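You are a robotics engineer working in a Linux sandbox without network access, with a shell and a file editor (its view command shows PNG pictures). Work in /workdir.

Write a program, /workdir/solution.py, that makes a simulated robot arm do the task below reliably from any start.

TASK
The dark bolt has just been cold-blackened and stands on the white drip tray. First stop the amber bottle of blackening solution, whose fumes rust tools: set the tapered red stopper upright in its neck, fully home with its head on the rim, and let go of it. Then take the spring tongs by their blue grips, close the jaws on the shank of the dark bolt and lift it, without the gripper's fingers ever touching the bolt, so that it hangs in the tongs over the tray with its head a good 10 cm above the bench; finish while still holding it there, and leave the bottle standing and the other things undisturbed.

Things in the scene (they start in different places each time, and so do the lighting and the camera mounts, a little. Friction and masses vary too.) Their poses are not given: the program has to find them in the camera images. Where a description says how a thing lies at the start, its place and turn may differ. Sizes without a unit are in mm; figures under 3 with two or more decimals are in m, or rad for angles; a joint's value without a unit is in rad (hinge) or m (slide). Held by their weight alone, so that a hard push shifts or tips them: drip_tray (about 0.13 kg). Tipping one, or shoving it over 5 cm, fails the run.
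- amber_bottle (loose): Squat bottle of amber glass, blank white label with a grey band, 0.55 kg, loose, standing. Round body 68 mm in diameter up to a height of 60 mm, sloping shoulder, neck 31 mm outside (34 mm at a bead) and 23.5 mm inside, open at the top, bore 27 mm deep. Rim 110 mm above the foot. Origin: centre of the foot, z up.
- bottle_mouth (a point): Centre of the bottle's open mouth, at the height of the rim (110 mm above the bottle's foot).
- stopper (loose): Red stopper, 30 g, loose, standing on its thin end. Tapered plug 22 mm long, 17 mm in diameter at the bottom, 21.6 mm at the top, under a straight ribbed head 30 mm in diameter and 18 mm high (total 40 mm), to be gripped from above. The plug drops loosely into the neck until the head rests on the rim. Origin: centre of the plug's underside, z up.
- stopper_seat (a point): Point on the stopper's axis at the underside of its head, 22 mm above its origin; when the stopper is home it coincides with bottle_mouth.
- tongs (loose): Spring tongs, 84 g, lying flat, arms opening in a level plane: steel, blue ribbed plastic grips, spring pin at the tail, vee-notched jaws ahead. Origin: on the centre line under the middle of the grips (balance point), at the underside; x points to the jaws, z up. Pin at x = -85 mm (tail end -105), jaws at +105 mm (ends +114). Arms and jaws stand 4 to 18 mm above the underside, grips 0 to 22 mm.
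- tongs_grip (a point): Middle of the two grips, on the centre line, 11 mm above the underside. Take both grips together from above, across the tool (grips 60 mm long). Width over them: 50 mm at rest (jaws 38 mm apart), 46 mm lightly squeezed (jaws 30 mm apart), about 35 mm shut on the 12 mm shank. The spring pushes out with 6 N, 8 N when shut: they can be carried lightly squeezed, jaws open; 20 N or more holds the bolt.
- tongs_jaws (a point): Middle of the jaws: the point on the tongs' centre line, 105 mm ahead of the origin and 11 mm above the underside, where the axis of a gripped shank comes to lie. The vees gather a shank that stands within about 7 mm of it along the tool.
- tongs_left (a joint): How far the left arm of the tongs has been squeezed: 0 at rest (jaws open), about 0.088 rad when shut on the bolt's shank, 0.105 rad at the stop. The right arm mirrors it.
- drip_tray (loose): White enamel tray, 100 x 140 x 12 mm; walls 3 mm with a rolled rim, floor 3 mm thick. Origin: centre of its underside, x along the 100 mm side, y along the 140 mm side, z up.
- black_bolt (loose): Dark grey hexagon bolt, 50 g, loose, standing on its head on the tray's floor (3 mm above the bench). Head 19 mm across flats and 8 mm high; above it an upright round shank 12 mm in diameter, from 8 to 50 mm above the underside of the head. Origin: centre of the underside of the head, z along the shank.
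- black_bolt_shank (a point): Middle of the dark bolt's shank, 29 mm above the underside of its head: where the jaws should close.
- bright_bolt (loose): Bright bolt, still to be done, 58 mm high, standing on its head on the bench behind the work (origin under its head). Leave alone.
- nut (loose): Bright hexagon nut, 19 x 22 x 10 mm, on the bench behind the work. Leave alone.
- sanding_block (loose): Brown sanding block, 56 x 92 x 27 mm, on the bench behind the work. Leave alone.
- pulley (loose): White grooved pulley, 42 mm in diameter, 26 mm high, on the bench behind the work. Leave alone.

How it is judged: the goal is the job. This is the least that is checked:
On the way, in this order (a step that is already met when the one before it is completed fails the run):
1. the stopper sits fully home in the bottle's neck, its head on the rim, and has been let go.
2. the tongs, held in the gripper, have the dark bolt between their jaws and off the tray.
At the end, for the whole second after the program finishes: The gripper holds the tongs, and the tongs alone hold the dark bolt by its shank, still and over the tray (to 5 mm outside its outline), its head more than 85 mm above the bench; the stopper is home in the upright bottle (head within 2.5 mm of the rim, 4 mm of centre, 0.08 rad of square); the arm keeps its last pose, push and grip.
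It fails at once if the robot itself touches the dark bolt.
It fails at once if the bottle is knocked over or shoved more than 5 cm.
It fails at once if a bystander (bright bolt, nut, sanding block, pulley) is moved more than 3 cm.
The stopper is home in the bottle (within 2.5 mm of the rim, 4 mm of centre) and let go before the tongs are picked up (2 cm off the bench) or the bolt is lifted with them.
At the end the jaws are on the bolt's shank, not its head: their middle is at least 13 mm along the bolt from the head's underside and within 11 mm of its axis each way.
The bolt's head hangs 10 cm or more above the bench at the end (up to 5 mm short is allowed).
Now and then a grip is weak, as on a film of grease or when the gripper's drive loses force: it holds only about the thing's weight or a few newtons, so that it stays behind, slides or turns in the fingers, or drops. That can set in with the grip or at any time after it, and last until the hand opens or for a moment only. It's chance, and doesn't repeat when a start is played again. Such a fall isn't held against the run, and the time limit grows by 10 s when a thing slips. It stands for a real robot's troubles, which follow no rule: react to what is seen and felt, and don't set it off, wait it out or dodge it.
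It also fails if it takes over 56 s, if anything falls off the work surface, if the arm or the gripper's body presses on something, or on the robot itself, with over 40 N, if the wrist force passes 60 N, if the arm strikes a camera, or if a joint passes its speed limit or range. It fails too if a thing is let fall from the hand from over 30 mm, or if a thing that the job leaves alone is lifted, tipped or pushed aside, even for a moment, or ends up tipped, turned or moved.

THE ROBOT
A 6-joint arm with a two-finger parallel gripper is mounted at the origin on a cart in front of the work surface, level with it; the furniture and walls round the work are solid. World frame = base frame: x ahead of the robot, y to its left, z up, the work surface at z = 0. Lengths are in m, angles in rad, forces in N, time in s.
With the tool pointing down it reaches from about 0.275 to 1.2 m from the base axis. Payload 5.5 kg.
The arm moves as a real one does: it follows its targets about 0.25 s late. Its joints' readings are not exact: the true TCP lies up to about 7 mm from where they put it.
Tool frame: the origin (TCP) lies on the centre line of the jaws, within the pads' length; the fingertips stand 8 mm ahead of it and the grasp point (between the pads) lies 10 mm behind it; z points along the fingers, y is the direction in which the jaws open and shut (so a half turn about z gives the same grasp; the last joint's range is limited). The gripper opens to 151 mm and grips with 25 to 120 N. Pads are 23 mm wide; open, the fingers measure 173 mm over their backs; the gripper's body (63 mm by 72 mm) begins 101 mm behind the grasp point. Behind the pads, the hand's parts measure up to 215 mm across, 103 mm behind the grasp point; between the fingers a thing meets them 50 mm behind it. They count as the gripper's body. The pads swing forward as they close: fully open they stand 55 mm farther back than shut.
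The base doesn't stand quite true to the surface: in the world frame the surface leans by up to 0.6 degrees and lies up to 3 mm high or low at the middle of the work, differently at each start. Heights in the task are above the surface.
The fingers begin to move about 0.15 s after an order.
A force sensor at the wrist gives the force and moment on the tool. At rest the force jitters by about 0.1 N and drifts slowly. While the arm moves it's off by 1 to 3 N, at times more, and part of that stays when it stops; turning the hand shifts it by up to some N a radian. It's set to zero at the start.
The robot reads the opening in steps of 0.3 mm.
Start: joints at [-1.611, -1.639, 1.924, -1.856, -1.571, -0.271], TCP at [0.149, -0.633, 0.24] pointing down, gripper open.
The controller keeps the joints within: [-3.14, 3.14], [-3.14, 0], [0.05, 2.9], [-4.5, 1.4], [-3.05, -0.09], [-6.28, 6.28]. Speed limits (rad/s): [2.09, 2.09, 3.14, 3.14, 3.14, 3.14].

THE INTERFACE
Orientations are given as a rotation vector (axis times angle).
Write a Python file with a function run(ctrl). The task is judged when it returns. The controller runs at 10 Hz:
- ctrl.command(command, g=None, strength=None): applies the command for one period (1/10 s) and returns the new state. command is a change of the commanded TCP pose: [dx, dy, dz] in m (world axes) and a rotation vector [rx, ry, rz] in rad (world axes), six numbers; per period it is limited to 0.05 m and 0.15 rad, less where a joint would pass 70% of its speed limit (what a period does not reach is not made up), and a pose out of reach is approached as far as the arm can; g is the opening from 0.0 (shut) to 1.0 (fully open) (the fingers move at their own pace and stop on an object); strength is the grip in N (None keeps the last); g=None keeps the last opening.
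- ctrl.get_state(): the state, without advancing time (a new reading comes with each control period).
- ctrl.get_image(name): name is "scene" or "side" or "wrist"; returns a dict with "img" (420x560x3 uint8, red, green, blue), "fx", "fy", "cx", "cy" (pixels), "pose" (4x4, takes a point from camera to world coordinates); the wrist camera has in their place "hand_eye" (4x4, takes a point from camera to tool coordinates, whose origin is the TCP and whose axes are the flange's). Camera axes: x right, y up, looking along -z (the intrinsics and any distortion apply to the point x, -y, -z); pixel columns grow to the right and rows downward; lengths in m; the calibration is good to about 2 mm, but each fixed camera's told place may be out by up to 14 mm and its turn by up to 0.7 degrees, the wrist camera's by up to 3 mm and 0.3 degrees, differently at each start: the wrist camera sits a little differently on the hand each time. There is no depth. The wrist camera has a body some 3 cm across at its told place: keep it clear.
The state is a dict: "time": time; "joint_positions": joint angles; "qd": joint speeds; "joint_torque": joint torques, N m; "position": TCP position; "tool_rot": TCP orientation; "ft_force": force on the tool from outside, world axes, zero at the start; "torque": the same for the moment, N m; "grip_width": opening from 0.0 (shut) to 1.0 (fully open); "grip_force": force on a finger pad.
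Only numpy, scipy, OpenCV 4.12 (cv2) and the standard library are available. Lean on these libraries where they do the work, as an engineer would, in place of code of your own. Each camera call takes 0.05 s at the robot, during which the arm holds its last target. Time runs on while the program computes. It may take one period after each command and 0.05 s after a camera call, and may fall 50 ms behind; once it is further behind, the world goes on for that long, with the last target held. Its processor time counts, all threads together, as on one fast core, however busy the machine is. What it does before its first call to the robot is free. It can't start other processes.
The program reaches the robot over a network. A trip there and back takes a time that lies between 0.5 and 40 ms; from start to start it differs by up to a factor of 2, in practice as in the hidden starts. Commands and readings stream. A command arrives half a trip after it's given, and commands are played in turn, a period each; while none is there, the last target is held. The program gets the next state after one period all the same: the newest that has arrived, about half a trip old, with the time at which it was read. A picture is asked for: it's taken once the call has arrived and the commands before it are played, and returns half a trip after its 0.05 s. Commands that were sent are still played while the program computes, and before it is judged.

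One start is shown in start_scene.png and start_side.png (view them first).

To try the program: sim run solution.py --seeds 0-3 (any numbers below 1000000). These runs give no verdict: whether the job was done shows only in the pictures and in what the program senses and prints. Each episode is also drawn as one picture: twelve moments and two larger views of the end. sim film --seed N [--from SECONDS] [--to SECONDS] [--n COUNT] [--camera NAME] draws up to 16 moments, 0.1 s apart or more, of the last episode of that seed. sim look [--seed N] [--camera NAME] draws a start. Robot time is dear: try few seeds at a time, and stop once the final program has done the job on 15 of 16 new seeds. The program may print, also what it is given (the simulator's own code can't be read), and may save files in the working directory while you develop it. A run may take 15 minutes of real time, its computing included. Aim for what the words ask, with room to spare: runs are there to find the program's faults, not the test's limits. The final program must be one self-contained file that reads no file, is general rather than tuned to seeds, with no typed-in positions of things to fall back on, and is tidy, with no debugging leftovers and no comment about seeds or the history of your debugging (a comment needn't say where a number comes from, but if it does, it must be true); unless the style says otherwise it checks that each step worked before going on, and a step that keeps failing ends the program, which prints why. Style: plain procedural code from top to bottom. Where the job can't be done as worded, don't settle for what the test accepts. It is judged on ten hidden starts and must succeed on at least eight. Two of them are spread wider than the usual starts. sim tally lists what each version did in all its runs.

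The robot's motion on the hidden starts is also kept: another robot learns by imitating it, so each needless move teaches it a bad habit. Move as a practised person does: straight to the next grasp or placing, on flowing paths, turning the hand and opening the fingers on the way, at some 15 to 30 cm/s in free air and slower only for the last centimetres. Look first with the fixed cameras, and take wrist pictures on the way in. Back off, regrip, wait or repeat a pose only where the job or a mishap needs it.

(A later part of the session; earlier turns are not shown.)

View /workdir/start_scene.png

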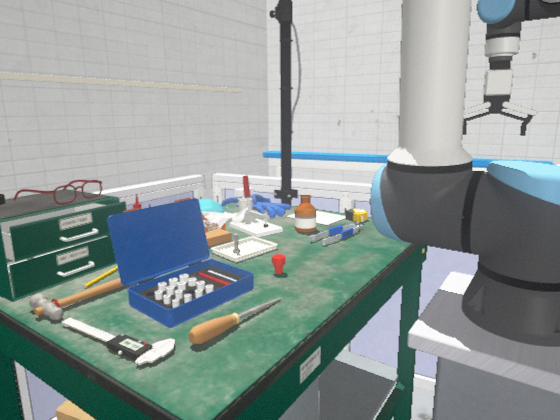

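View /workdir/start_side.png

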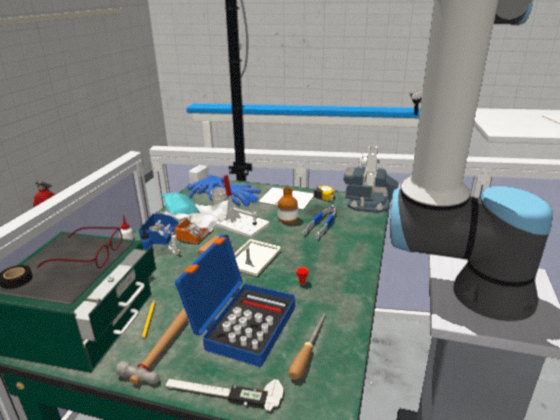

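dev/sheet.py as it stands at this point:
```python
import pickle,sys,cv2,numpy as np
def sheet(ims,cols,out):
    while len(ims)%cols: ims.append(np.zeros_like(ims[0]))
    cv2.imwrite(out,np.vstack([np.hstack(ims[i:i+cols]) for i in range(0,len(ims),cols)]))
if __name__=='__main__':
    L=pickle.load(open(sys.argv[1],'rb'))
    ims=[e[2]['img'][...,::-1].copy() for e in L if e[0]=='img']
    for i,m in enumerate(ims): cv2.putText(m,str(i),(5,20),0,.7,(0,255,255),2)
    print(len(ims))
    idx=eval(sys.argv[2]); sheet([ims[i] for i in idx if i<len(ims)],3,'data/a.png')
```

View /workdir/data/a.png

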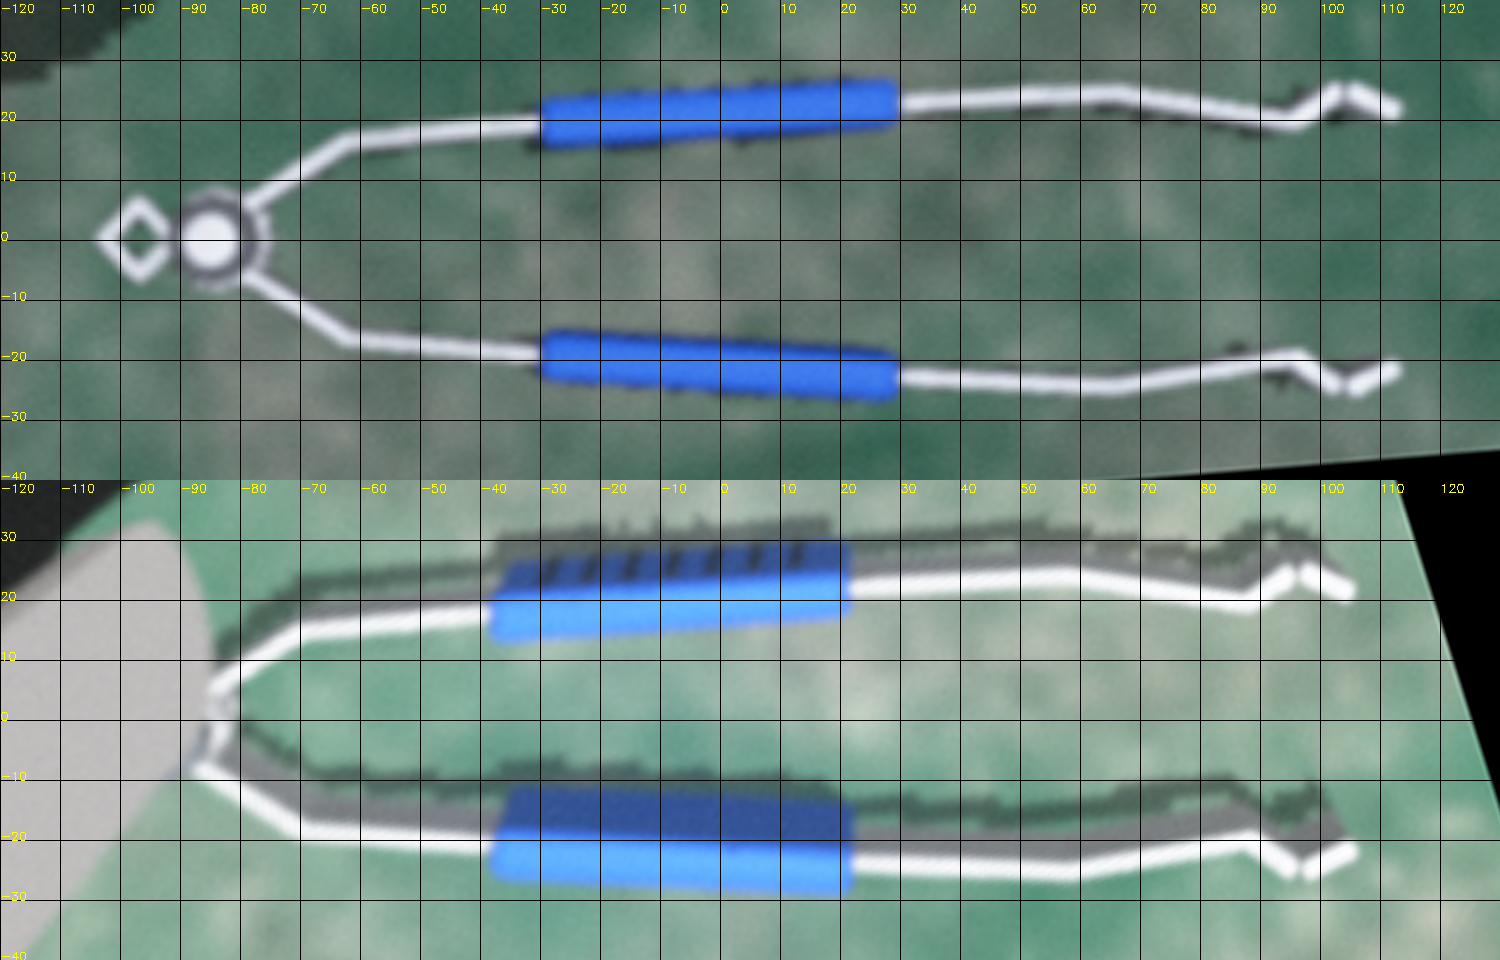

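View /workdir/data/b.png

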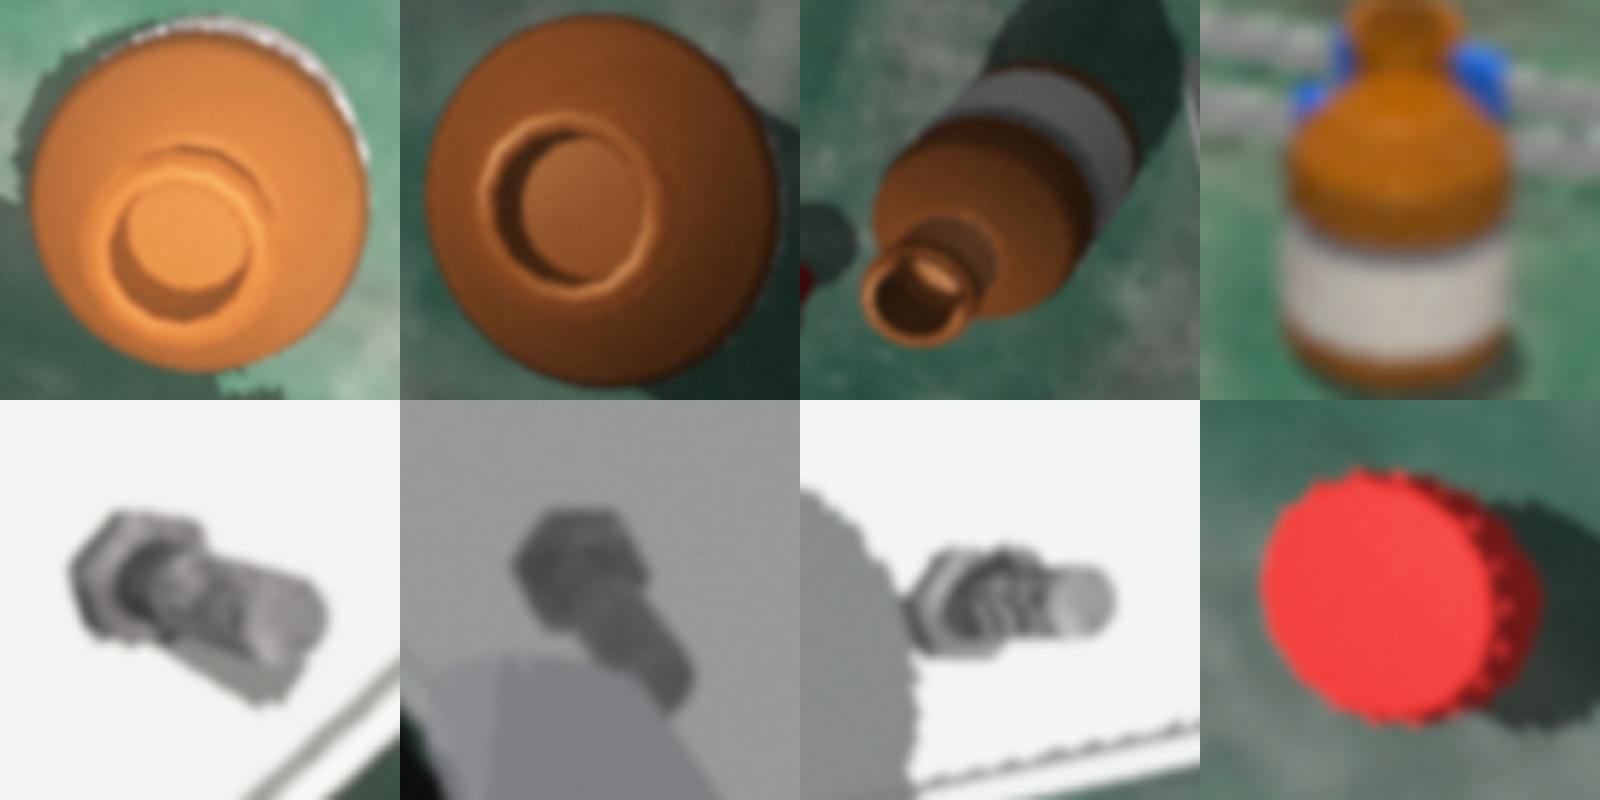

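```bash
cd /workdir; cat > dev/p1.py <<'E'
"""Stopper the amber bottle, then lift the dark bolt with the spring tongs.

The fixed cameras give the stopper's place. Everything else is found, and all is refined, in wrist
pictures taken on the move, by fitting each thing's known outline to the edges in the picture.
A hand pose is (x, y, z, yaw, tilt): yaw is the heading of the camera's side of the hand, and tilt
turns the hand about the line along which the fingers close. Units are m, rad, N and s.
"""
import cv2
import numpy as np
from scipy.ndimage import uniform_filter1d
from scipy.spatial.transform import Rotation, Slerp

cv2.setNumThreads(1)
MM = 0.001
UP = np.array([0.0, 0.0, 1.0])

# The robot.
FULL_OPENING = 151 * MM
FINGER_LINK = 80 * MM        # the pads swing on links of about this length
FINGERTIP = 8 * MM           # ahead of the TCP, fingers shut
PICTURE_AGE = 0.055          # a picture is this much older than the state that follows it

# The things.
RIM_HEIGHT = 110 * MM
STOPPER_SEAT = 22 * MM
TONGS_PIN = -85 * MM
TONGS_JAWS = np.array([105, 0, 11]) * MM
TONGS_WIDTH = 50 * MM
TRAY_SIZE = np.array([100, 140]) * MM
TRAY_FLOOR = 3 * MM
TRAY_HEIGHT = 12 * MM

# The map of the bench: corner, cell size and (columns, rows).
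MAP_CORNER = np.array([0.15, -0.6])
MAP_CELL = 4 * MM
MAP_SIZE = (200, 270)

robot = {}     # the controller, its newest state, the commanded pose, the camera's correction
things = {}    # name -> pose, covariance and shape of each thing found so far
bench = {}     # what has been seen of the bench: the clutter map, the tray, votes for the bolt


class GiveUp(Exception):
    """The job cannot be finished; the message says why."""


# ---------------------------------------------------------------- geometry

def transform(rotation, position):
    matrix = np.eye(4)
    matrix[:3, :3] = rotation.as_matrix()
    matrix[:3, 3] = position
    return matrix


def upright(position, yaw=0.0):
    return transform(Rotation.from_euler("z", yaw), position)


def apply(matrix, points):
    return points @ matrix[:3, :3].T + matrix[:3, 3]


def heading(vector):
    return np.arctan2(vector[1], vector[0])


def direction(yaw):
    return np.array([np.cos(yaw), np.sin(yaw), 0.0])


def wrap(angle):
    return (angle + np.pi) % (2 * np.pi) - np.pi


def project(view, points):
    """Pixels of points given in the frame that view['camera'] leads to."""
    local = (points - view["camera"][:3, 3]) @ view["camera"][:3, :3]
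    depth = np.maximum(-local[..., 2:], 0.01)
    return view["centre"] + view["focal"] * local[..., :2] * [1, -1] / depth


def ray(view, pixels):
    flat = (np.asarray(pixels, float) - view["centre"]) / view["focal"] * [1, -1]
    return np.concatenate([flat, -np.ones_like(flat[..., :1])], -1) @ view["camera"][:3, :3].T


def at_height(view, pixels, z):
    """Where the pixels' lines of sight reach height z."""
    eye, rays = view["camera"][:3, 3], ray(view, pixels)
    return eye + rays * (z - eye[2]) / rays[..., 2:]


def sample(image, pixels, outside=0):
    return cv2.remap(image, pixels.astype(np.float32), None, cv2.INTER_LINEAR,
                     borderMode=cv2.BORDER_CONSTANT, borderValue=outside)


# ---------------------------------------------------------------- shapes: lists of convex pieces

def turned(*profile):
    """A convex solid of revolution from (radius, height) pairs in mm."""
    angles = np.linspace(0, 2 * np.pi, 40, endpoint=False)
    return np.vstack([np.c_[r * np.cos(angles), r * np.sin(angles), np.full(40, z)] for r, z in profile]) * MM


def block(xs, ys, zs):
    return np.array([[x, y, z] for x in xs for y in ys for z in zs], float) * MM


STOPPER_SHAPE = [turned((15, 22), (15, 40)), turned((8.5, 0), (10.8, 22))]
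BOTTLE_SHAPE = [turned((34, 48), (34, 60), (30, 70), (15.5, 84)), turned((15.5, 84), (17, 106), (15.5, 110))]
BOLT_SHAPE = [turned((10, 0), (10, 7)), turned((6, 8), (6, 50))]


def grips_shape(width=TONGS_WIDTH):
    """The two blue grips of the tongs when squeezed to this width."""
    squeeze = (TONGS_WIDTH - width) / (2 * -TONGS_PIN)
    pin = np.array([TONGS_PIN, 0, 0])
    left = apply(upright([0, 21.2 * MM, 0], 0.057), block((-30, 30), (-3.8, 3.8), (0, 22)))
    left = apply(upright(pin, -squeeze), left - pin)
    return [left, left * [1, -1, 1]]


def fingertip(width):
    """How far the fingertips stand ahead of the TCP at this opening."""
    return FINGERTIP - FINGER_LINK + np.sqrt(FINGER_LINK ** 2 - (width / 2) ** 2)


def hand_shape(width):
    """What of the hand can hide things from the wrist camera, in tool coordinates."""
    half, tip = width / 2 / MM, fingertip(width) / MM
    pad = block((-12, 13), (half, half + 12), (tip - 35, tip))
    link = np.vstack([block((-10, 17), (half + 2, half + 46), (tip - 42, tip - 28)),
                      block((-10, 19), (3, 46), (-115, -95))])
    return [pad, link, pad * [1, -1, 1], link * [1, -1, 1], block((-30, 20), (-40, 40), (-120, -105))]


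# ---------------------------------------------------------------- colours: above zero on the thing

def channels(colours):
    return np.moveaxis(colours.astype(np.float32), -1, 0)


def redness(colours):
    r, g, b = channels(colours)
    return np.minimum((r - np.maximum(g, b)) / (r + 15) - 0.3, 2 * (0.16 - np.abs(g - b) / (r + 15)))


def amberness(colours):
    r, g, b = channels(colours)
    return np.minimum((r - g) / (r + 10) - 0.13, 2 * ((g - b) / (r + 10) - 0.08))


def blueness(colours):
    r, g, b = channels(colours)
    return (b - np.maximum(r, g)) / (b + 20) - 0.13


def darkness(colours):
    return -np.log(channels(colours).mean(0) + 10)


def blobs(view, colour, least):
    """Outlines (pixels) of the patches of this colour with at least this many pixels."""
    mask = (colour(view["image"]) > 0).astype(np.uint8)
    contours, _ = cv2.findContours(mask, cv2.RETR_EXTERNAL, cv2.CHAIN_APPROX_NONE)
    return [c[:, 0].astype(float) for c in contours if cv2.contourArea(c) >= least]


def footprint(view, contour, z):
    """Centre, short side, long side and long direction of a patch taken to lie at height z."""
    points = (at_height(view, contour, z)[:, :2] / MM).astype(np.float32)
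    centre, (a, b), degrees = cv2.minAreaRect(points)
    yaw = np.radians(degrees) + (np.pi / 2 if b > a else 0)
    return np.array(centre) * MM, min(a, b) * MM, max(a, b) * MM, yaw


# ---------------------------------------------------------------- fitting outlines

def new_thing(pose, shape, colour, spread, turn=(0.002, 0.002, 0.002)):
    """A thing to track; spread and turn are the standard deviations of its place and orientation."""
    return {"pose": pose, "shape": shape, "colour": colour, "covariance": np.diag(np.r_[spread, turn] ** 2),
            "held": False, "seen": None, "match": 0.0}


def outline(view, thing):
    """Points on the thing's visible outline: own coordinates, pixels, normals, and their share of all."""
    hulls = []
    for piece in thing["shape"]:
        pixels = project(view, apply(thing["pose"], piece))
        order = cv2.convexHull(pixels.astype(np.float32), returnPoints=False)[:, 0]
        corners, closed = pixels[order], np.r_[order, order[0]]
        sides = np.diff(pixels[closed], axis=0)
        lengths = np.linalg.norm(sides, axis=1) + 1e-9
        hulls.append((corners, sides[:, ::-1] * [1, -1] / lengths[:, None], np.r_[0, np.cumsum(lengths)], piece[closed]))
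    points, normals = [], []
    for hull in hulls:
        _, side_normals, arc, piece = hull
        along = (np.arange(60) + 0.5) / 60 * arc[-1]
        own = np.stack([np.interp(along, arc, column) for column in piece.T], 1)
        pixels = project(view, apply(thing["pose"], own))
        keep = np.ones(len(own), bool)
        for other in hulls:
            if other is not hull:
                keep &= (pixels @ other[1].T - (other[0] * other[1]).sum(1)).max(1) > 1
        points.append(own[keep])
        normals.append(side_normals[np.searchsorted(arc, along) - 1][keep])
    points, normals = np.vstack(points), np.vstack(normals)
    pixels = project(view, apply(thing["pose"], points))
    clear = sample(view["clear"], np.stack([pixels, pixels + 3 * normals], 1)).min(1) > 0.99
    return points[clear], pixels[clear], normals[clear], clear.mean()


def edge_offsets(view, colour, pixels, normals, reach):
    """How far along each normal the thing's edge really lies (pixels; nan where there is none)."""
    steps = np.arange(-reach - 1, reach + 1.1, 0.5)
    level = colour(sample(view["image"], pixels[:, None] + steps[:, None] * normals[:, None]))
    if colour is not darkness:
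        level = np.clip(4 * level, -0.4, 0.4)
    drop = level[:, :-4] - level[:, 4:]
    best = np.argmax(np.minimum(drop, 0.6) * np.exp(-0.5 * (steps[2:-2] / reach) ** 2) + 0.1 * drop, axis=1)
    offsets = steps[2:-2][best]
    # The blend from the inner colour to the outer one places the edge to a fraction of a pixel.
    across = offsets[:, None] + np.linspace(-2.25, 2.25, 10)
    strip = sample(view["image"], pixels[:, None] + across[..., None] * normals[:, None]).astype(float)
    change = strip[:, :1] - strip[:, -1:]
    inner = ((strip - strip[:, -1:]) * change).sum(2) / ((change ** 2).sum(2) + 1)
    offsets = offsets + 0.5 * np.clip(inner, 0, 1).sum(1) - 2.5
    return np.where(drop[np.arange(len(best)), best] > 0.2, offsets, np.nan)


def fit(view, thing, reaches=(7, 4, 2.5)):
    """Kalman update of the thing's pose from its outline. Returns the shares (matched, visible)."""
    prior, trial = np.linalg.inv(thing["covariance"]), dict(thing)
    shift, information = np.zeros(6), prior
    for reach in reaches:
        points, pixels, normals, visible = outline(view, trial)
        if visible < 0.3:
            return 0.0, visible
        offsets = edge_offsets(view, thing["colour"], pixels, normals, reach)
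        found = np.isfinite(offsets)
        if found.sum() < 12:
            return 0.0, visible
        places = apply(trial["pose"], points[found])
        nudged = project(view, places[:, None] + np.eye(3) * 1e-5)
        slide = ((nudged - pixels[found, None]) * normals[found, None]).sum(2) / 1e-5
        jacobian = np.hstack([slide, np.cross(places - trial["pose"][:3, 3], slide)])
        error, step = offsets[found], np.zeros(6)
        for scale in (reach, 0.5 * reach, 0.4 * reach, 0.4 * reach):
            weighted = jacobian.T * 15 / found.sum() / (1 + ((error - jacobian @ step) / scale) ** 2) ** 2 / 0.7 ** 2
            information = prior + weighted @ jacobian
            step = np.linalg.solve(information, weighted @ error - prior @ shift)
        shift = shift + step
        rotation = Rotation.from_rotvec(shift[3:]) * Rotation.from_matrix(thing["pose"][:3, :3])
        trial["pose"] = transform(rotation, thing["pose"][:3, 3] + shift[:3])
    matched = np.sum(np.abs(error - jacobian @ step) < 1.3) / len(points)
    if matched > 0.5:
        thing.update(pose=trial["pose"], covariance=np.linalg.inv(information), seen=view["tool"])
    return matched, visible


def track(view, thing):
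    """Refine a thing's pose. The farther the hand has moved since, the less earlier pictures count."""
    if thing["held"]:
        view = dict(view, camera=view["hand_eye"])
        drift = np.r_[1.0, 0.5, 0.3, 10, 10, 10] * MM
    else:
        moved = view["tool"] - (view["tool"] if thing["seen"] is None else thing["seen"])
        travel, turn = np.linalg.norm(moved[:3, 3]), np.linalg.norm(moved[:3, 0])
        sideways = 0.2 * MM + 0.012 * travel + 2 * MM * turn
        drift = np.r_[sideways, sideways, 0.1 * MM + 0.006 * travel, 0, 0, 0.002 + 0.02 * turn]
    trial = dict(thing, covariance=thing["covariance"] + np.diag(drift ** 2))
    thing["match"], thing["visible"] = fit(view, trial)
    if thing["match"] > 0.5:
        thing.update(pose=trial["pose"], covariance=trial["covariance"], seen=trial["seen"])


def best_fitting(view, candidates):
    """The candidate whose outline is clearly in the picture, or None."""
    best, best_match = None, 0.7
    for candidate in candidates:
        match, visible = fit(view, candidate, (12, 7, 4, 2.5))
        if match > best_match and visible > 0.7 and abs(candidate["pose"][2, 3]) < 25 * MM:
            best, best_match = candidate, match
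    return best


# ---------------------------------------------------------------- finding things

FIRST_SPREAD = np.array([10, 10, 5]) * MM


def make_view(shot, camera):
    return {"image": np.ascontiguousarray(shot["img"]), "camera": camera,
            "focal": np.array([shot["fx"], shot["fy"]]), "centre": np.array([shot["cx"], shot["cy"]])}


def wrist_view(shot, tool, width):
    hand_eye = shot["hand_eye"].copy()
    hand_eye[1, 3] += robot["camera_shift"]
    view = make_view(shot, tool @ hand_eye)
    clear = np.ones(view["image"].shape[:2], np.float32)
    for piece in hand_shape(width):
        pixels = project(view, apply(tool, piece)).round().astype(np.int32)
        cv2.fillConvexPoly(clear, cv2.convexHull(pixels), 0)
    view.update(hand_eye=hand_eye, tool=tool, width=width, clear=clear)
    return view


def sight_stopper(views):
    """The stopper's place from the fixed cameras: a red patch of its size, at one spot in both."""
    sightings = []
    for view in views:
        sightings.append([])
        for contour in blobs(view, redness, 25):
            low, high = contour.min(0), contour.max(0)
            place = at_height(view, (low + high) / 2, STOPPER_SEAT)
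            depth = (view["camera"][:3, 3] - place) @ view["camera"][:3, 2]
            misfit = np.abs(np.log((high - low + 1) * abs(depth) / view["focal"] / [31 * MM, 46 * MM])).sum()
            if depth > 0 and misfit < 0.8:
                sightings[-1].append((misfit, place))
    pairs = [(m + n + np.linalg.norm(p - q) / 0.1, (p + q) / 2)
             for m, p in sightings[0] for n, q in sightings[1] if np.linalg.norm(p - q) < 0.1]
    choices = pairs or sightings[0] + sightings[1]
    if not choices:
        raise GiveUp("neither fixed camera shows the stopper")
    return min(choices, key=lambda choice: choice[0])[1] * [1, 1, 0]


def find_stopper(view, near):
    candidates = []
    for contour in blobs(view, redness, 200):
        centre, short, long, _ = footprint(view, contour, 30 * MM)
        if 24 * MM < short < 38 * MM and long < 60 * MM and np.linalg.norm(centre - near[:2]) < 0.07:
            candidates.append(new_thing(upright([*centre, 0]), STOPPER_SHAPE, redness, FIRST_SPREAD))
    return best_fitting(view, candidates)


def find_bottle(view):
    candidates = []
    for contour in blobs(view, amberness, 1200):
        centre, short, long, _ = footprint(view, contour, 65 * MM)
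        if 60 * MM < short < 78 * MM and long < 100 * MM:
            candidates.append(new_thing(upright([*centre, 0]), BOTTLE_SHAPE, amberness, FIRST_SPREAD))
    return best_fitting(view, candidates)


def find_tongs(view):
    """Two blue bars side by side; the steel of the pin, on their centre line, marks the tail."""
    bars = [footprint(view, contour, 13 * MM) for contour in blobs(view, blueness, 150)]
    bars = [bar for bar in bars if bar[1] < 28 * MM and 50 * MM < bar[2] < 80 * MM]
    candidates = []
    for i, first in enumerate(bars):
        for second in bars[:i]:
            across = first[0] - second[0]
            if not 34 * MM < np.linalg.norm(across) < 52 * MM:
                continue
            for yaw in heading(across) + np.array([-0.5, 0.5]) * np.pi:
                pose = upright([*(first[0] + second[0]) / 2, 0], yaw)
                tongs = new_thing(pose, grips_shape(), blueness, FIRST_SPREAD, (0.002, 0.002, 0.1))
                if fit(view, tongs, (7, 4, 2.5))[0] > 0.5 and arms_contrast(view, tongs["pose"]) > 0.12:
                    candidates.append(tongs)
    return best_fitting(view, candidates)


def arms_contrast(view, pose):
    """How much brighter than their surroundings the steel arms are, if the tongs lie at this pose."""
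    xs = np.r_[np.linspace(-78, -64, 8), np.linspace(66, 94, 8)]
    ys = np.interp(xs, (-79, -62, 66, 96), (6, 16.5, 24.5, 19.7))
    points = np.array([[[x, side * (y + aside), 18] for aside in (-1, 0, 1, -5, 5)]
                       for x, y in zip(xs, ys) for side in (-1, 1)]) * MM
    pixels = project(view, apply(pose, points))
    clear = sample(view["clear"], pixels).min(1) > 0.99
    level = -darkness(sample(view["image"], pixels))
    ridge = level[:, :3].max(1) - level[:, 3:].max(1)
    return np.median(ridge[clear]) if clear.sum() >= 12 else 0.0


def find_tray(view):
    """The pose of a pale, filled rectangle of the tray's size, or None."""
    pale = cv2.min(cv2.min(view["image"][..., 0], view["image"][..., 1]), view["image"][..., 2])
    for threshold in (215, 185, 155, 125, 95):
        mask = cv2.morphologyEx((pale > threshold).astype(np.uint8), cv2.MORPH_OPEN, np.ones((2, 2)))
        for contour in cv2.findContours(mask, cv2.RETR_EXTERNAL, cv2.CHAIN_APPROX_SIMPLE)[0]:
            if cv2.contourArea(contour) < 4000:
                continue
            centre, short, long, yaw = footprint(view, contour[:, 0], TRAY_HEIGHT)
            area = cv2.contourArea(at_height(view, contour[:, 0], TRAY_HEIGHT)[:, :2].astype(np.float32))
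            if np.all(np.abs([short, long] - TRAY_SIZE - 2 * MM) < 7 * MM) and area > 0.8 * short * long:
                return upright([*centre, 0], yaw - np.pi / 2)
    return None


def find_bolt(view, tray):
    """The spot on the tray above which a whole upright line looks dark, and has a bolt's outline."""
    xs, ys = np.meshgrid(np.arange(-40, 41, 2), np.arange(-60, 61, 2))
    floor = apply(tray, np.stack([xs, ys, np.zeros_like(xs)], -1) * MM) + TRAY_FLOOR * UP
    grey = cv2.GaussianBlur(cv2.cvtColor(view["image"], cv2.COLOR_RGB2GRAY), (0, 0), 1.5)
    size = int(30 * MM * view["focal"][0] / view["camera"][2, 3]) | 1
    backdrop = cv2.morphologyEx(grey, cv2.MORPH_CLOSE, np.ones((size, size), np.uint8))
    shade = np.minimum(1 - grey / (backdrop + np.float32(1)), 0.45) * view["clear"]
    probes = [(0, 0, z) for z in (15, 25, 35, 42, 48)] + [(7 * np.cos(a), 7 * np.sin(a), 5) for a in np.arange(6) * np.pi / 3]
    levels = np.array([sample(shade, project(view, floor + np.array(probe) * MM)) for probe in probes])
    score = levels.mean(0) + levels.min(0)
    spot = np.unravel_index(np.argmax(score), score.shape)
    if score[spot] < 0.3:
        return None
    return best_fitting(view, [new_thing(upright(floor[spot]), BOLT_SHAPE, darkness, np.array([4, 4, 4]) * MM)])


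def map_clutter(view):
    """Add the picture to a map of where the bench is not bare green."""
    small = cv2.resize(view["image"], None, fx=0.5, fy=0.5, interpolation=cv2.INTER_AREA)
    r, g, b = channels(small)
    around = cv2.medianBlur(small[..., 0], 21).astype(np.float32)
    foreign = (b > 1.02 * g + 2) | (r > 1.15 * g + 4) | ((r > 0.9 * g) & ((r > 1.6 * around + 10) | (b > 200)))
    corners = np.float32([[0, 0], [500, 0], [500, 400], [0, 400]])
    cells = (at_height(view, corners, 0.0)[:, :2] - MAP_CORNER) / MAP_CELL
    warp = cv2.getPerspectiveTransform(corners / 2, cells.astype(np.float32))
    weight = np.ascontiguousarray(view["clear"][::2, ::2])
    bench["foreign"] += cv2.warpPerspective(foreign * weight, warp, MAP_SIZE)
    bench["looks"] += cv2.warpPerspective(weight, warp, MAP_SIZE)


def centre_camera(view):
    """The gap between the black pads is centred on the tool's axis: correct the camera's place by it."""
    tip, half = fingertip(view["width"]), view["width"] / 2
    points = np.array([[x * MM, side * half, tip] for side in (-1, 1) for x in np.linspace(-6, 8, 8)])
    pixels = project(view, apply(view["tool"], points))
    normals = np.repeat([[1.0, 0], [-1.0, 0]], 8, axis=0)
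    offsets = (edge_offsets(view, darkness, pixels, normals, 10) * normals[:, 0]).reshape(2, 8)
    left, right = np.median(offsets, axis=1)
    if abs(left - right) < 4:
        scale = (pixels[8:, 0].mean() - pixels[:8, 0].mean()) / view["width"]
        robot["shifts"].append(robot["camera_shift"] - (left + right) / 2 / scale)
        robot["camera_shift"] = np.median(robot["shifts"])
E
cat > dev/off.py <<'E'
import sys,pickle,time; sys.path.insert(0,'dev')
from p1 import *
from sheet import sheet
np.set_printoptions(precision=1,suppress=True,linewidth=200)
def views(f):
    L=pickle.load(open(f,'rb'))
    for i,e in enumerate(L):
        if e[0]=='img' and e[1]=='wrist':
            a,b=L[i-1][-1],L[i+1][-1]; fr=np.clip(1-PICTURE_AGE/(b['time']-a['time']),0,1)
            yield wrist_view(e[2],transform(Slerp([0,1],Rotation.from_rotvec([a['tool_rot'],b['tool_rot']]))(fr),a['position']+fr*(b['position']-a['position'])),a['grip_width']*FULL_OPENING)
maps=[]
for n,f in enumerate(sys.argv[1:]):
    robot.update(camera_shift=0,shifts=[]); things.clear(); bench.update(foreign=np.zeros(MAP_SIZE[::-1],'f'),looks=np.zeros(MAP_SIZE[::-1],'f'))
    L=pickle.load(open(f,'rb')); near=sight_stopper([make_view(e[2],e[2]['pose']) for e in L if e[0]=='img'][:2] if 0 else [make_view(e[2],e[2]['pose']) for e in L if e[0]=='img' and e[1]!='wrist'][:2]); print(f,near*1000)
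    ims=[]
    for k,v in enumerate(views(f)):
        t=time.process_time()
        if .03<v['width']<.07: centre_camera(v)
        map_clutter(v); tr=find_tray(v)
        D=dict(stopper=find_stopper(v,near),bottle=find_bottle(v),tongs=find_tongs(v),bolt=find_bolt(v,tr) if tr is not None else None)
        s=''; im=v['image'][...,::-1].copy(); im[cv2.Canny((v['clear']*255).astype('B'),50,100)>0]=(255,0,255)
        for name,d in D.items():
            if name in things: track(v,things[name])
            elif d: things[name]=d
            if name in things:
                th=things[name]; s+=' %s%s %s %.2f'%(name[:4],'*' if d else ' ',th['pose'][:3,3]*1000,th['match'])
                if name=='tongs': s+=' %.1f'%np.degrees(heading(th['pose'][:3,0]))
                for p in outline(v,th)[1]: cv2.circle(im,tuple(p.round().astype(int)),0,(0,255,255))
        print(k,'%dms'%((time.process_time()-t)*1000),'%.1f'%(robot['camera_shift']*1000),tr[:2,3]*1000 if tr is not None else None,s); ims.append(im)
    sheet([ims[i] for i in (5,7,11,13,16,19)],3,'data/o%d.png'%n)
    maps.append(cv2.resize((255*bench['foreign']/(bench['looks']+.01)).astype('B'),None,fx=2.5,fy=2.5))
sheet(maps,3,'data/a.png')
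E
python3 dev/off.py data/s_*
```

View /workdir/data/o2.png

View /workdir/data/a.png

```text
data/s_222714816.pkl [443.9  20.6   0. ]
0 32ms 0.0 None 
1 23ms 0.0 None 
2 22ms -1.6 None 
3 44ms -1.6 [ 461.1 -260.3]  bolt* [ 450.9 -234.9    4. ] 0.00
4 58ms -1.6 [ 460.2 -261.5]  tong* [544.5 -68.7   3.4] 0.00 80.8 bolt  [ 449.3 -236.3    3.9] 0.85
5 73ms -1.6 [ 460.6 -260.7]  stop* [453.1  20.3   0.6] 0.00 tong* [545.4 -67.3   2.9] 0.93 80.7 bolt  [ 450.3 -236.1    2.9] 0.68
6 77ms -1.6 [ 459.8 -261.9]  stop  [452.6  18.4   1.5] 1.00 tong* [545.1 -67.5   3.3] 0.93 80.7 bolt  [ 450.2 -236.9    3. ] 0.53
7 62ms -1.6 None  stop  [452.6  18.4   1.5] 0.00 tong  [545.1 -67.5   3.2] 0.86 80.7 bolt  [ 450.  -237.     2.7] 0.57
8 54ms -1.6 None  stop  [452.6  18.4   1.5] 0.00 tong* [545.2 -67.5   3.1] 0.90 80.7 bolt  [ 450.  -236.8    1.9] 0.60
9 59ms -1.6 None  stop  [452.6  18.4   1.5] 0.00 tong* [545.  -68.2   3.8] 0.95 80.8 bolt  [ 449.7 -236.9    1.7] 0.61
10 53ms -1.6 None  stop  [452.6  18.4   1.5] 0.00 tong* [544.4 -68.3   4.3] 0.93 80.9 bolt  [ 449.1 -237.     1.2] 1.00
11 64ms -1.5 None  stop  [451.7  16.5   3.1] 1.00 tong* [544.4 -68.8   4.8] 0.96 81.0 bolt  [ 448.7 -238.3    1.3] 1.00
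12 72ms -1.5 None  stop* [451.3  15.2   3.9] 1.00 tong* [544.2 -69.7   5.7] 1.00 81.1 bolt  [ 448.6 -239.7    1.3] 1.00
13 80ms -1.5 None  stop* [451.3  14.9   3.8] 1.00 tong* [544.1 -69.9   6.2] 1.00 81.2 bolt  [ 448.6 -240.2    1.2] 0.96
14 84ms -1.5 None  stop* [451.3  14.8   3.5] 1.00 tong* [544.  -70.    6.5] 1.00 81.3 bolt  [ 448.4 -240.5    0.9] 0.95
15 73ms -1.5 None  stop* [451.2  14.8   3.3] 1.00 tong* [543.8 -70.3   6.8] 1.00 81.3 bolt  [ 447.4 -241.     0.5] 0.99
16 70ms -1.5 None  stop* [450.5  13.7   3.2] 1.00 tong* [543.4 -70.9   7. ] 1.00 81.4 bolt  [ 447.7 -242.2   -0.1] 1.00
17 74ms -1.5 None  stop* [450.4  13.1   3.5] 1.00 tong* [543.3 -71.6   7.3] 1.00 81.5 bolt  [ 447.3 -243.4   -0.6] 1.00
18 53ms -1.5 None  stop* [450.7  12.8   3.6] 1.00 tong  [543.3 -71.9   7.1] 1.00 81.6 bolt  [ 446.8 -244.    -0.8] 1.00
19 52ms -1.5 None  stop* [451.   12.8   3.8] 1.00 tong  [543.5 -72.1   7.1] 1.00 81.6 bolt  [ 446.8 -244.    -0.8] 0.00
data/s_222715040.pkl [533.5  93.6   0. ]
0 29ms 0.0 None 
1 25ms 0.0 None 
2 27ms 1.2 None 
3 48ms 1.2 None  tong* [ 481.8 -226.5   -3.3] 0.00 -4.9
4 55ms 1.2 None  tong* [ 480.8 -227.8   -2.9] 1.00 -4.9
5 67ms 1.2 None  tong* [ 479.9 -228.9   -2. ] 1.00 -4.9
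6 74ms 1.2 None  stop* [543.5  82.    1.2] 0.00 tong* [ 479.8 -229.    -2.1] 1.00 -4.9
7 66ms 1.2 None  stop* [543.8  82.8   0.8] 1.00 tong* [ 480.  -228.8   -2.2] 1.00 -4.9
8 65ms 1.2 None  stop* [543.8  82.9   0.7] 1.00 tong* [ 480.1 -228.9   -2.3] 1.00 -4.8
9 65ms 1.2 None  stop* [544.1  82.4   1. ] 1.00 tong* [ 479.9 -229.9   -1.5] 1.00 -4.9
10 69ms 1.2 None  stop* [544.2  81.6   1.5] 1.00 bott* [ 459.6 -105.6    2.3] 0.00 tong* [ 479.7 -231.6   -0.3] 1.00 -4.9
11 86ms 1.2 [660.8  62.1]  stop* [544.1  81.3   1.5] 1.00 bott* [ 459.5 -106.1    2.6] 1.00 tong* [ 479.6 -232.5    0. ] 0.97 -4.9 bolt* [678.5  46.1   1.7] 0.00
12 85ms 1.2 None  stop* [544.   81.5   1.4] 1.00 bott* [ 459.3 -106.6    2.2] 1.00 tong* [ 479.6 -232.6    0.3] 1.00 -4.8 bolt  [679.   46.    1.4] 0.95
13 75ms 1.2 None  stop* [543.9  81.9   1.3] 1.00 bott* [ 459.4 -106.4    2.1] 1.00 tong* [ 479.8 -232.3    0.4] 1.00 -4.8 bolt  [679.   46.    1.4] 0.00
14 70ms 1.2 None  stop* [544.   81.9   1.4] 1.00 bott* [ 459.4 -106.4    2.2] 1.00 tong* [ 479.8 -232.3    0.5] 1.00 -4.8 bolt  [679.   46.    1.4] 0.00
15 69ms 1.2 None  stop* [544.2  81.8   1.8] 1.00 bott* [ 459.2 -106.4    2.3] 1.00 tong* [ 479.4 -232.4    0.9] 0.98 -4.7 bolt  [679.   46.    1.4] 0.00
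16 63ms 1.2 None  stop* [545.5  81.5   2.2] 0.95 bott* [ 458.8 -106.     2.6] 1.00 tong* [ 478.2 -232.5    1.3] 1.00 -4.9 bolt  [679.   46.    1.4] 0.00
17 54ms 1.2 None  stop  [544.3  80.7   2.2] 0.97 bott* [ 459.2 -107.     2.8] 1.00 tong* [ 479.2 -233.2    1.7] 1.00 -4.8 bolt  [679.   46.    1.4] 0.00
18 57ms 1.2 None  stop  [544.3  80.7   2.2] 0.00 bott* [ 459.4 -107.4    2.9] 1.00 tong* [ 479.7 -233.4    2.1] 1.00 -4.8 bolt  [679.   46.    1.4] 0.00
19 48ms 1.2 None  stop  [544.3  80.7   2.2] 0.00 bott* [ 459.5 -107.6    3.1] 1.00 tong* [ 480.  -233.5    2.4] 1.00 -4.8 bolt  [679.   46.    1.4] 0.00
data/s_222722560.pkl [553.9  66.2   0. ]
0 18ms 0.0 None 
1 24ms 0.0 None 
2 29ms -1.5 None  tong* [ 425.3 -230.6   -1.4] 0.00 90.5
3 34ms -1.6 None  tong* [ 426.7 -230.4   -1.6] 0.91 90.6
4 27ms -1.5 [ 559.  -223.3]  tong  [ 425.6 -231.1   -1.4] 0.81 90.6 bolt* [ 556.6 -254.4    2.5] 0.00
5 54ms -1.5 [ 559.5 -221.2]  stop* [566.6  37.5  -2.1] 0.00 bott* [503.2 -62.3  -2.2] 0.00 tong* [ 426.5 -230.6   -1.8] 0.88 90.6 bolt* [ 557.9 -251.8   -0.2] 0.91
6 54ms -1.5 [ 558.3 -223. ]  stop* [565.7  35.8  -1.6] 1.00 bott  [501.9 -64.8  -1.3] 1.00 tong* [ 425.1 -231.    -1.5] 0.88 90.7 bolt* [ 556.8 -253.5    0.6] 1.00
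7 55ms -1.5 [ 558.4 -223. ]  stop* [565.7  36.3  -2.6] 1.00 bott  [501.9 -65.   -1.3] 1.00 tong* [ 424.8 -231.2   -1.7] 0.96 90.7 bolt* [ 556.7 -253.7    0.2] 1.00
8 56ms -1.5 [ 558.3 -222.7]  stop* [565.6  36.9  -3.2] 1.00 bott  [501.8 -64.7  -1.5] 1.00 tong* [ 424.8 -231.2   -2. ] 0.99 90.8 bolt* [ 556.8 -253.5   -0.5] 0.94
9 58ms -1.5 [ 558.6 -223.9]  stop* [565.8  36.7  -3.5] 1.00 bott  [501.8 -65.6  -0.7] 1.00 tong* [ 424.7 -232.    -2. ] 0.99 90.9 bolt* [ 556.7 -254.1   -0.5] 1.00
10 66ms -1.5 None  stop* [565.1  37.8  -3.8] 1.00 bott* [501.3 -64.8   0. ] 1.00 tong* [ 424.9 -231.9   -2.2] 0.98 91.0 bolt  [ 557.4 -253.7   -1. ] 0.88
11 52ms -1.5 None  stop* [565.1  37.   -3. ] 1.00 bott* [501.3 -65.4   0.3] 1.00 tong* [ 424.8 -232.8   -1.9] 0.98 91.0 bolt  [ 557.4 -253.7   -1. ] 0.00
12 57ms -1.5 None  stop* [565.3  35.   -2. ] 0.96 bott* [501.1 -67.    0.7] 1.00 tong* [ 424.5 -233.7   -1.1] 0.93 91.1 bolt  [ 557.4 -253.7   -1. ] 0.00
13 59ms -1.5 None  stop* [565.3  34.8  -1.8] 0.98 bott* [501.1 -67.1   0.7] 1.00 tong* [ 424.4 -234.    -0.8] 0.96 91.0 bolt  [ 557.4 -253.7   -1. ] 0.00
14 53ms -1.5 None  stop* [565.2  34.7  -1.8] 0.98 bott* [501.1 -67.3   0.7] 1.00 tong* [ 424.7 -234.1   -0.8] 0.93 91.1 bolt  [ 557.4 -253.7   -1. ] 0.00
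15 54ms -1.5 None  stop* [565.3  34.3  -1.7] 0.98 bott* [501.  -67.5   0.7] 1.00 tong* [ 424.3 -234.3   -0.7] 0.95 91.1 bolt  [ 557.4 -253.7   -1. ] 0.00
16 60ms -1.5 None  stop* [564.6  33.3  -2.1] 1.00 bott* [501.  -68.4   0.7] 1.00 tong* [ 425.7 -235.3   -0.8] 0.93 91.2 bolt  [ 557.3 -257.9   -0.6] 0.77
17 55ms -1.5 [ 560.7 -228.1]  stop  [564.6  33.3  -2.1] 0.00 bott* [501.2 -68.9   0.7] 1.00 tong  [ 425.9 -235.7   -0.8] 0.92 91.1 bolt* [ 557.5 -258.8   -1.2] 0.79
18 37ms -1.5 [ 560.5 -228.8]  stop  [564.6  33.3  -2.1] 0.00 bott* [501.9 -69.    1. ] 1.00 tong  [ 425.4 -236.3   -1.1] 0.95 90.8 bolt* [ 557.4 -259.8   -2. ] 0.86
19 37ms -1.5 [ 561.  -228.8]  stop  [564.6  33.3  -2.1] 0.00 bott* [502.  -69.1   1.2] 1.00 tong  [ 425.4 -236.3   -1.1] 0.00 90.8 bolt* [ 557.7 -260.2   -2.7] 0.87
```

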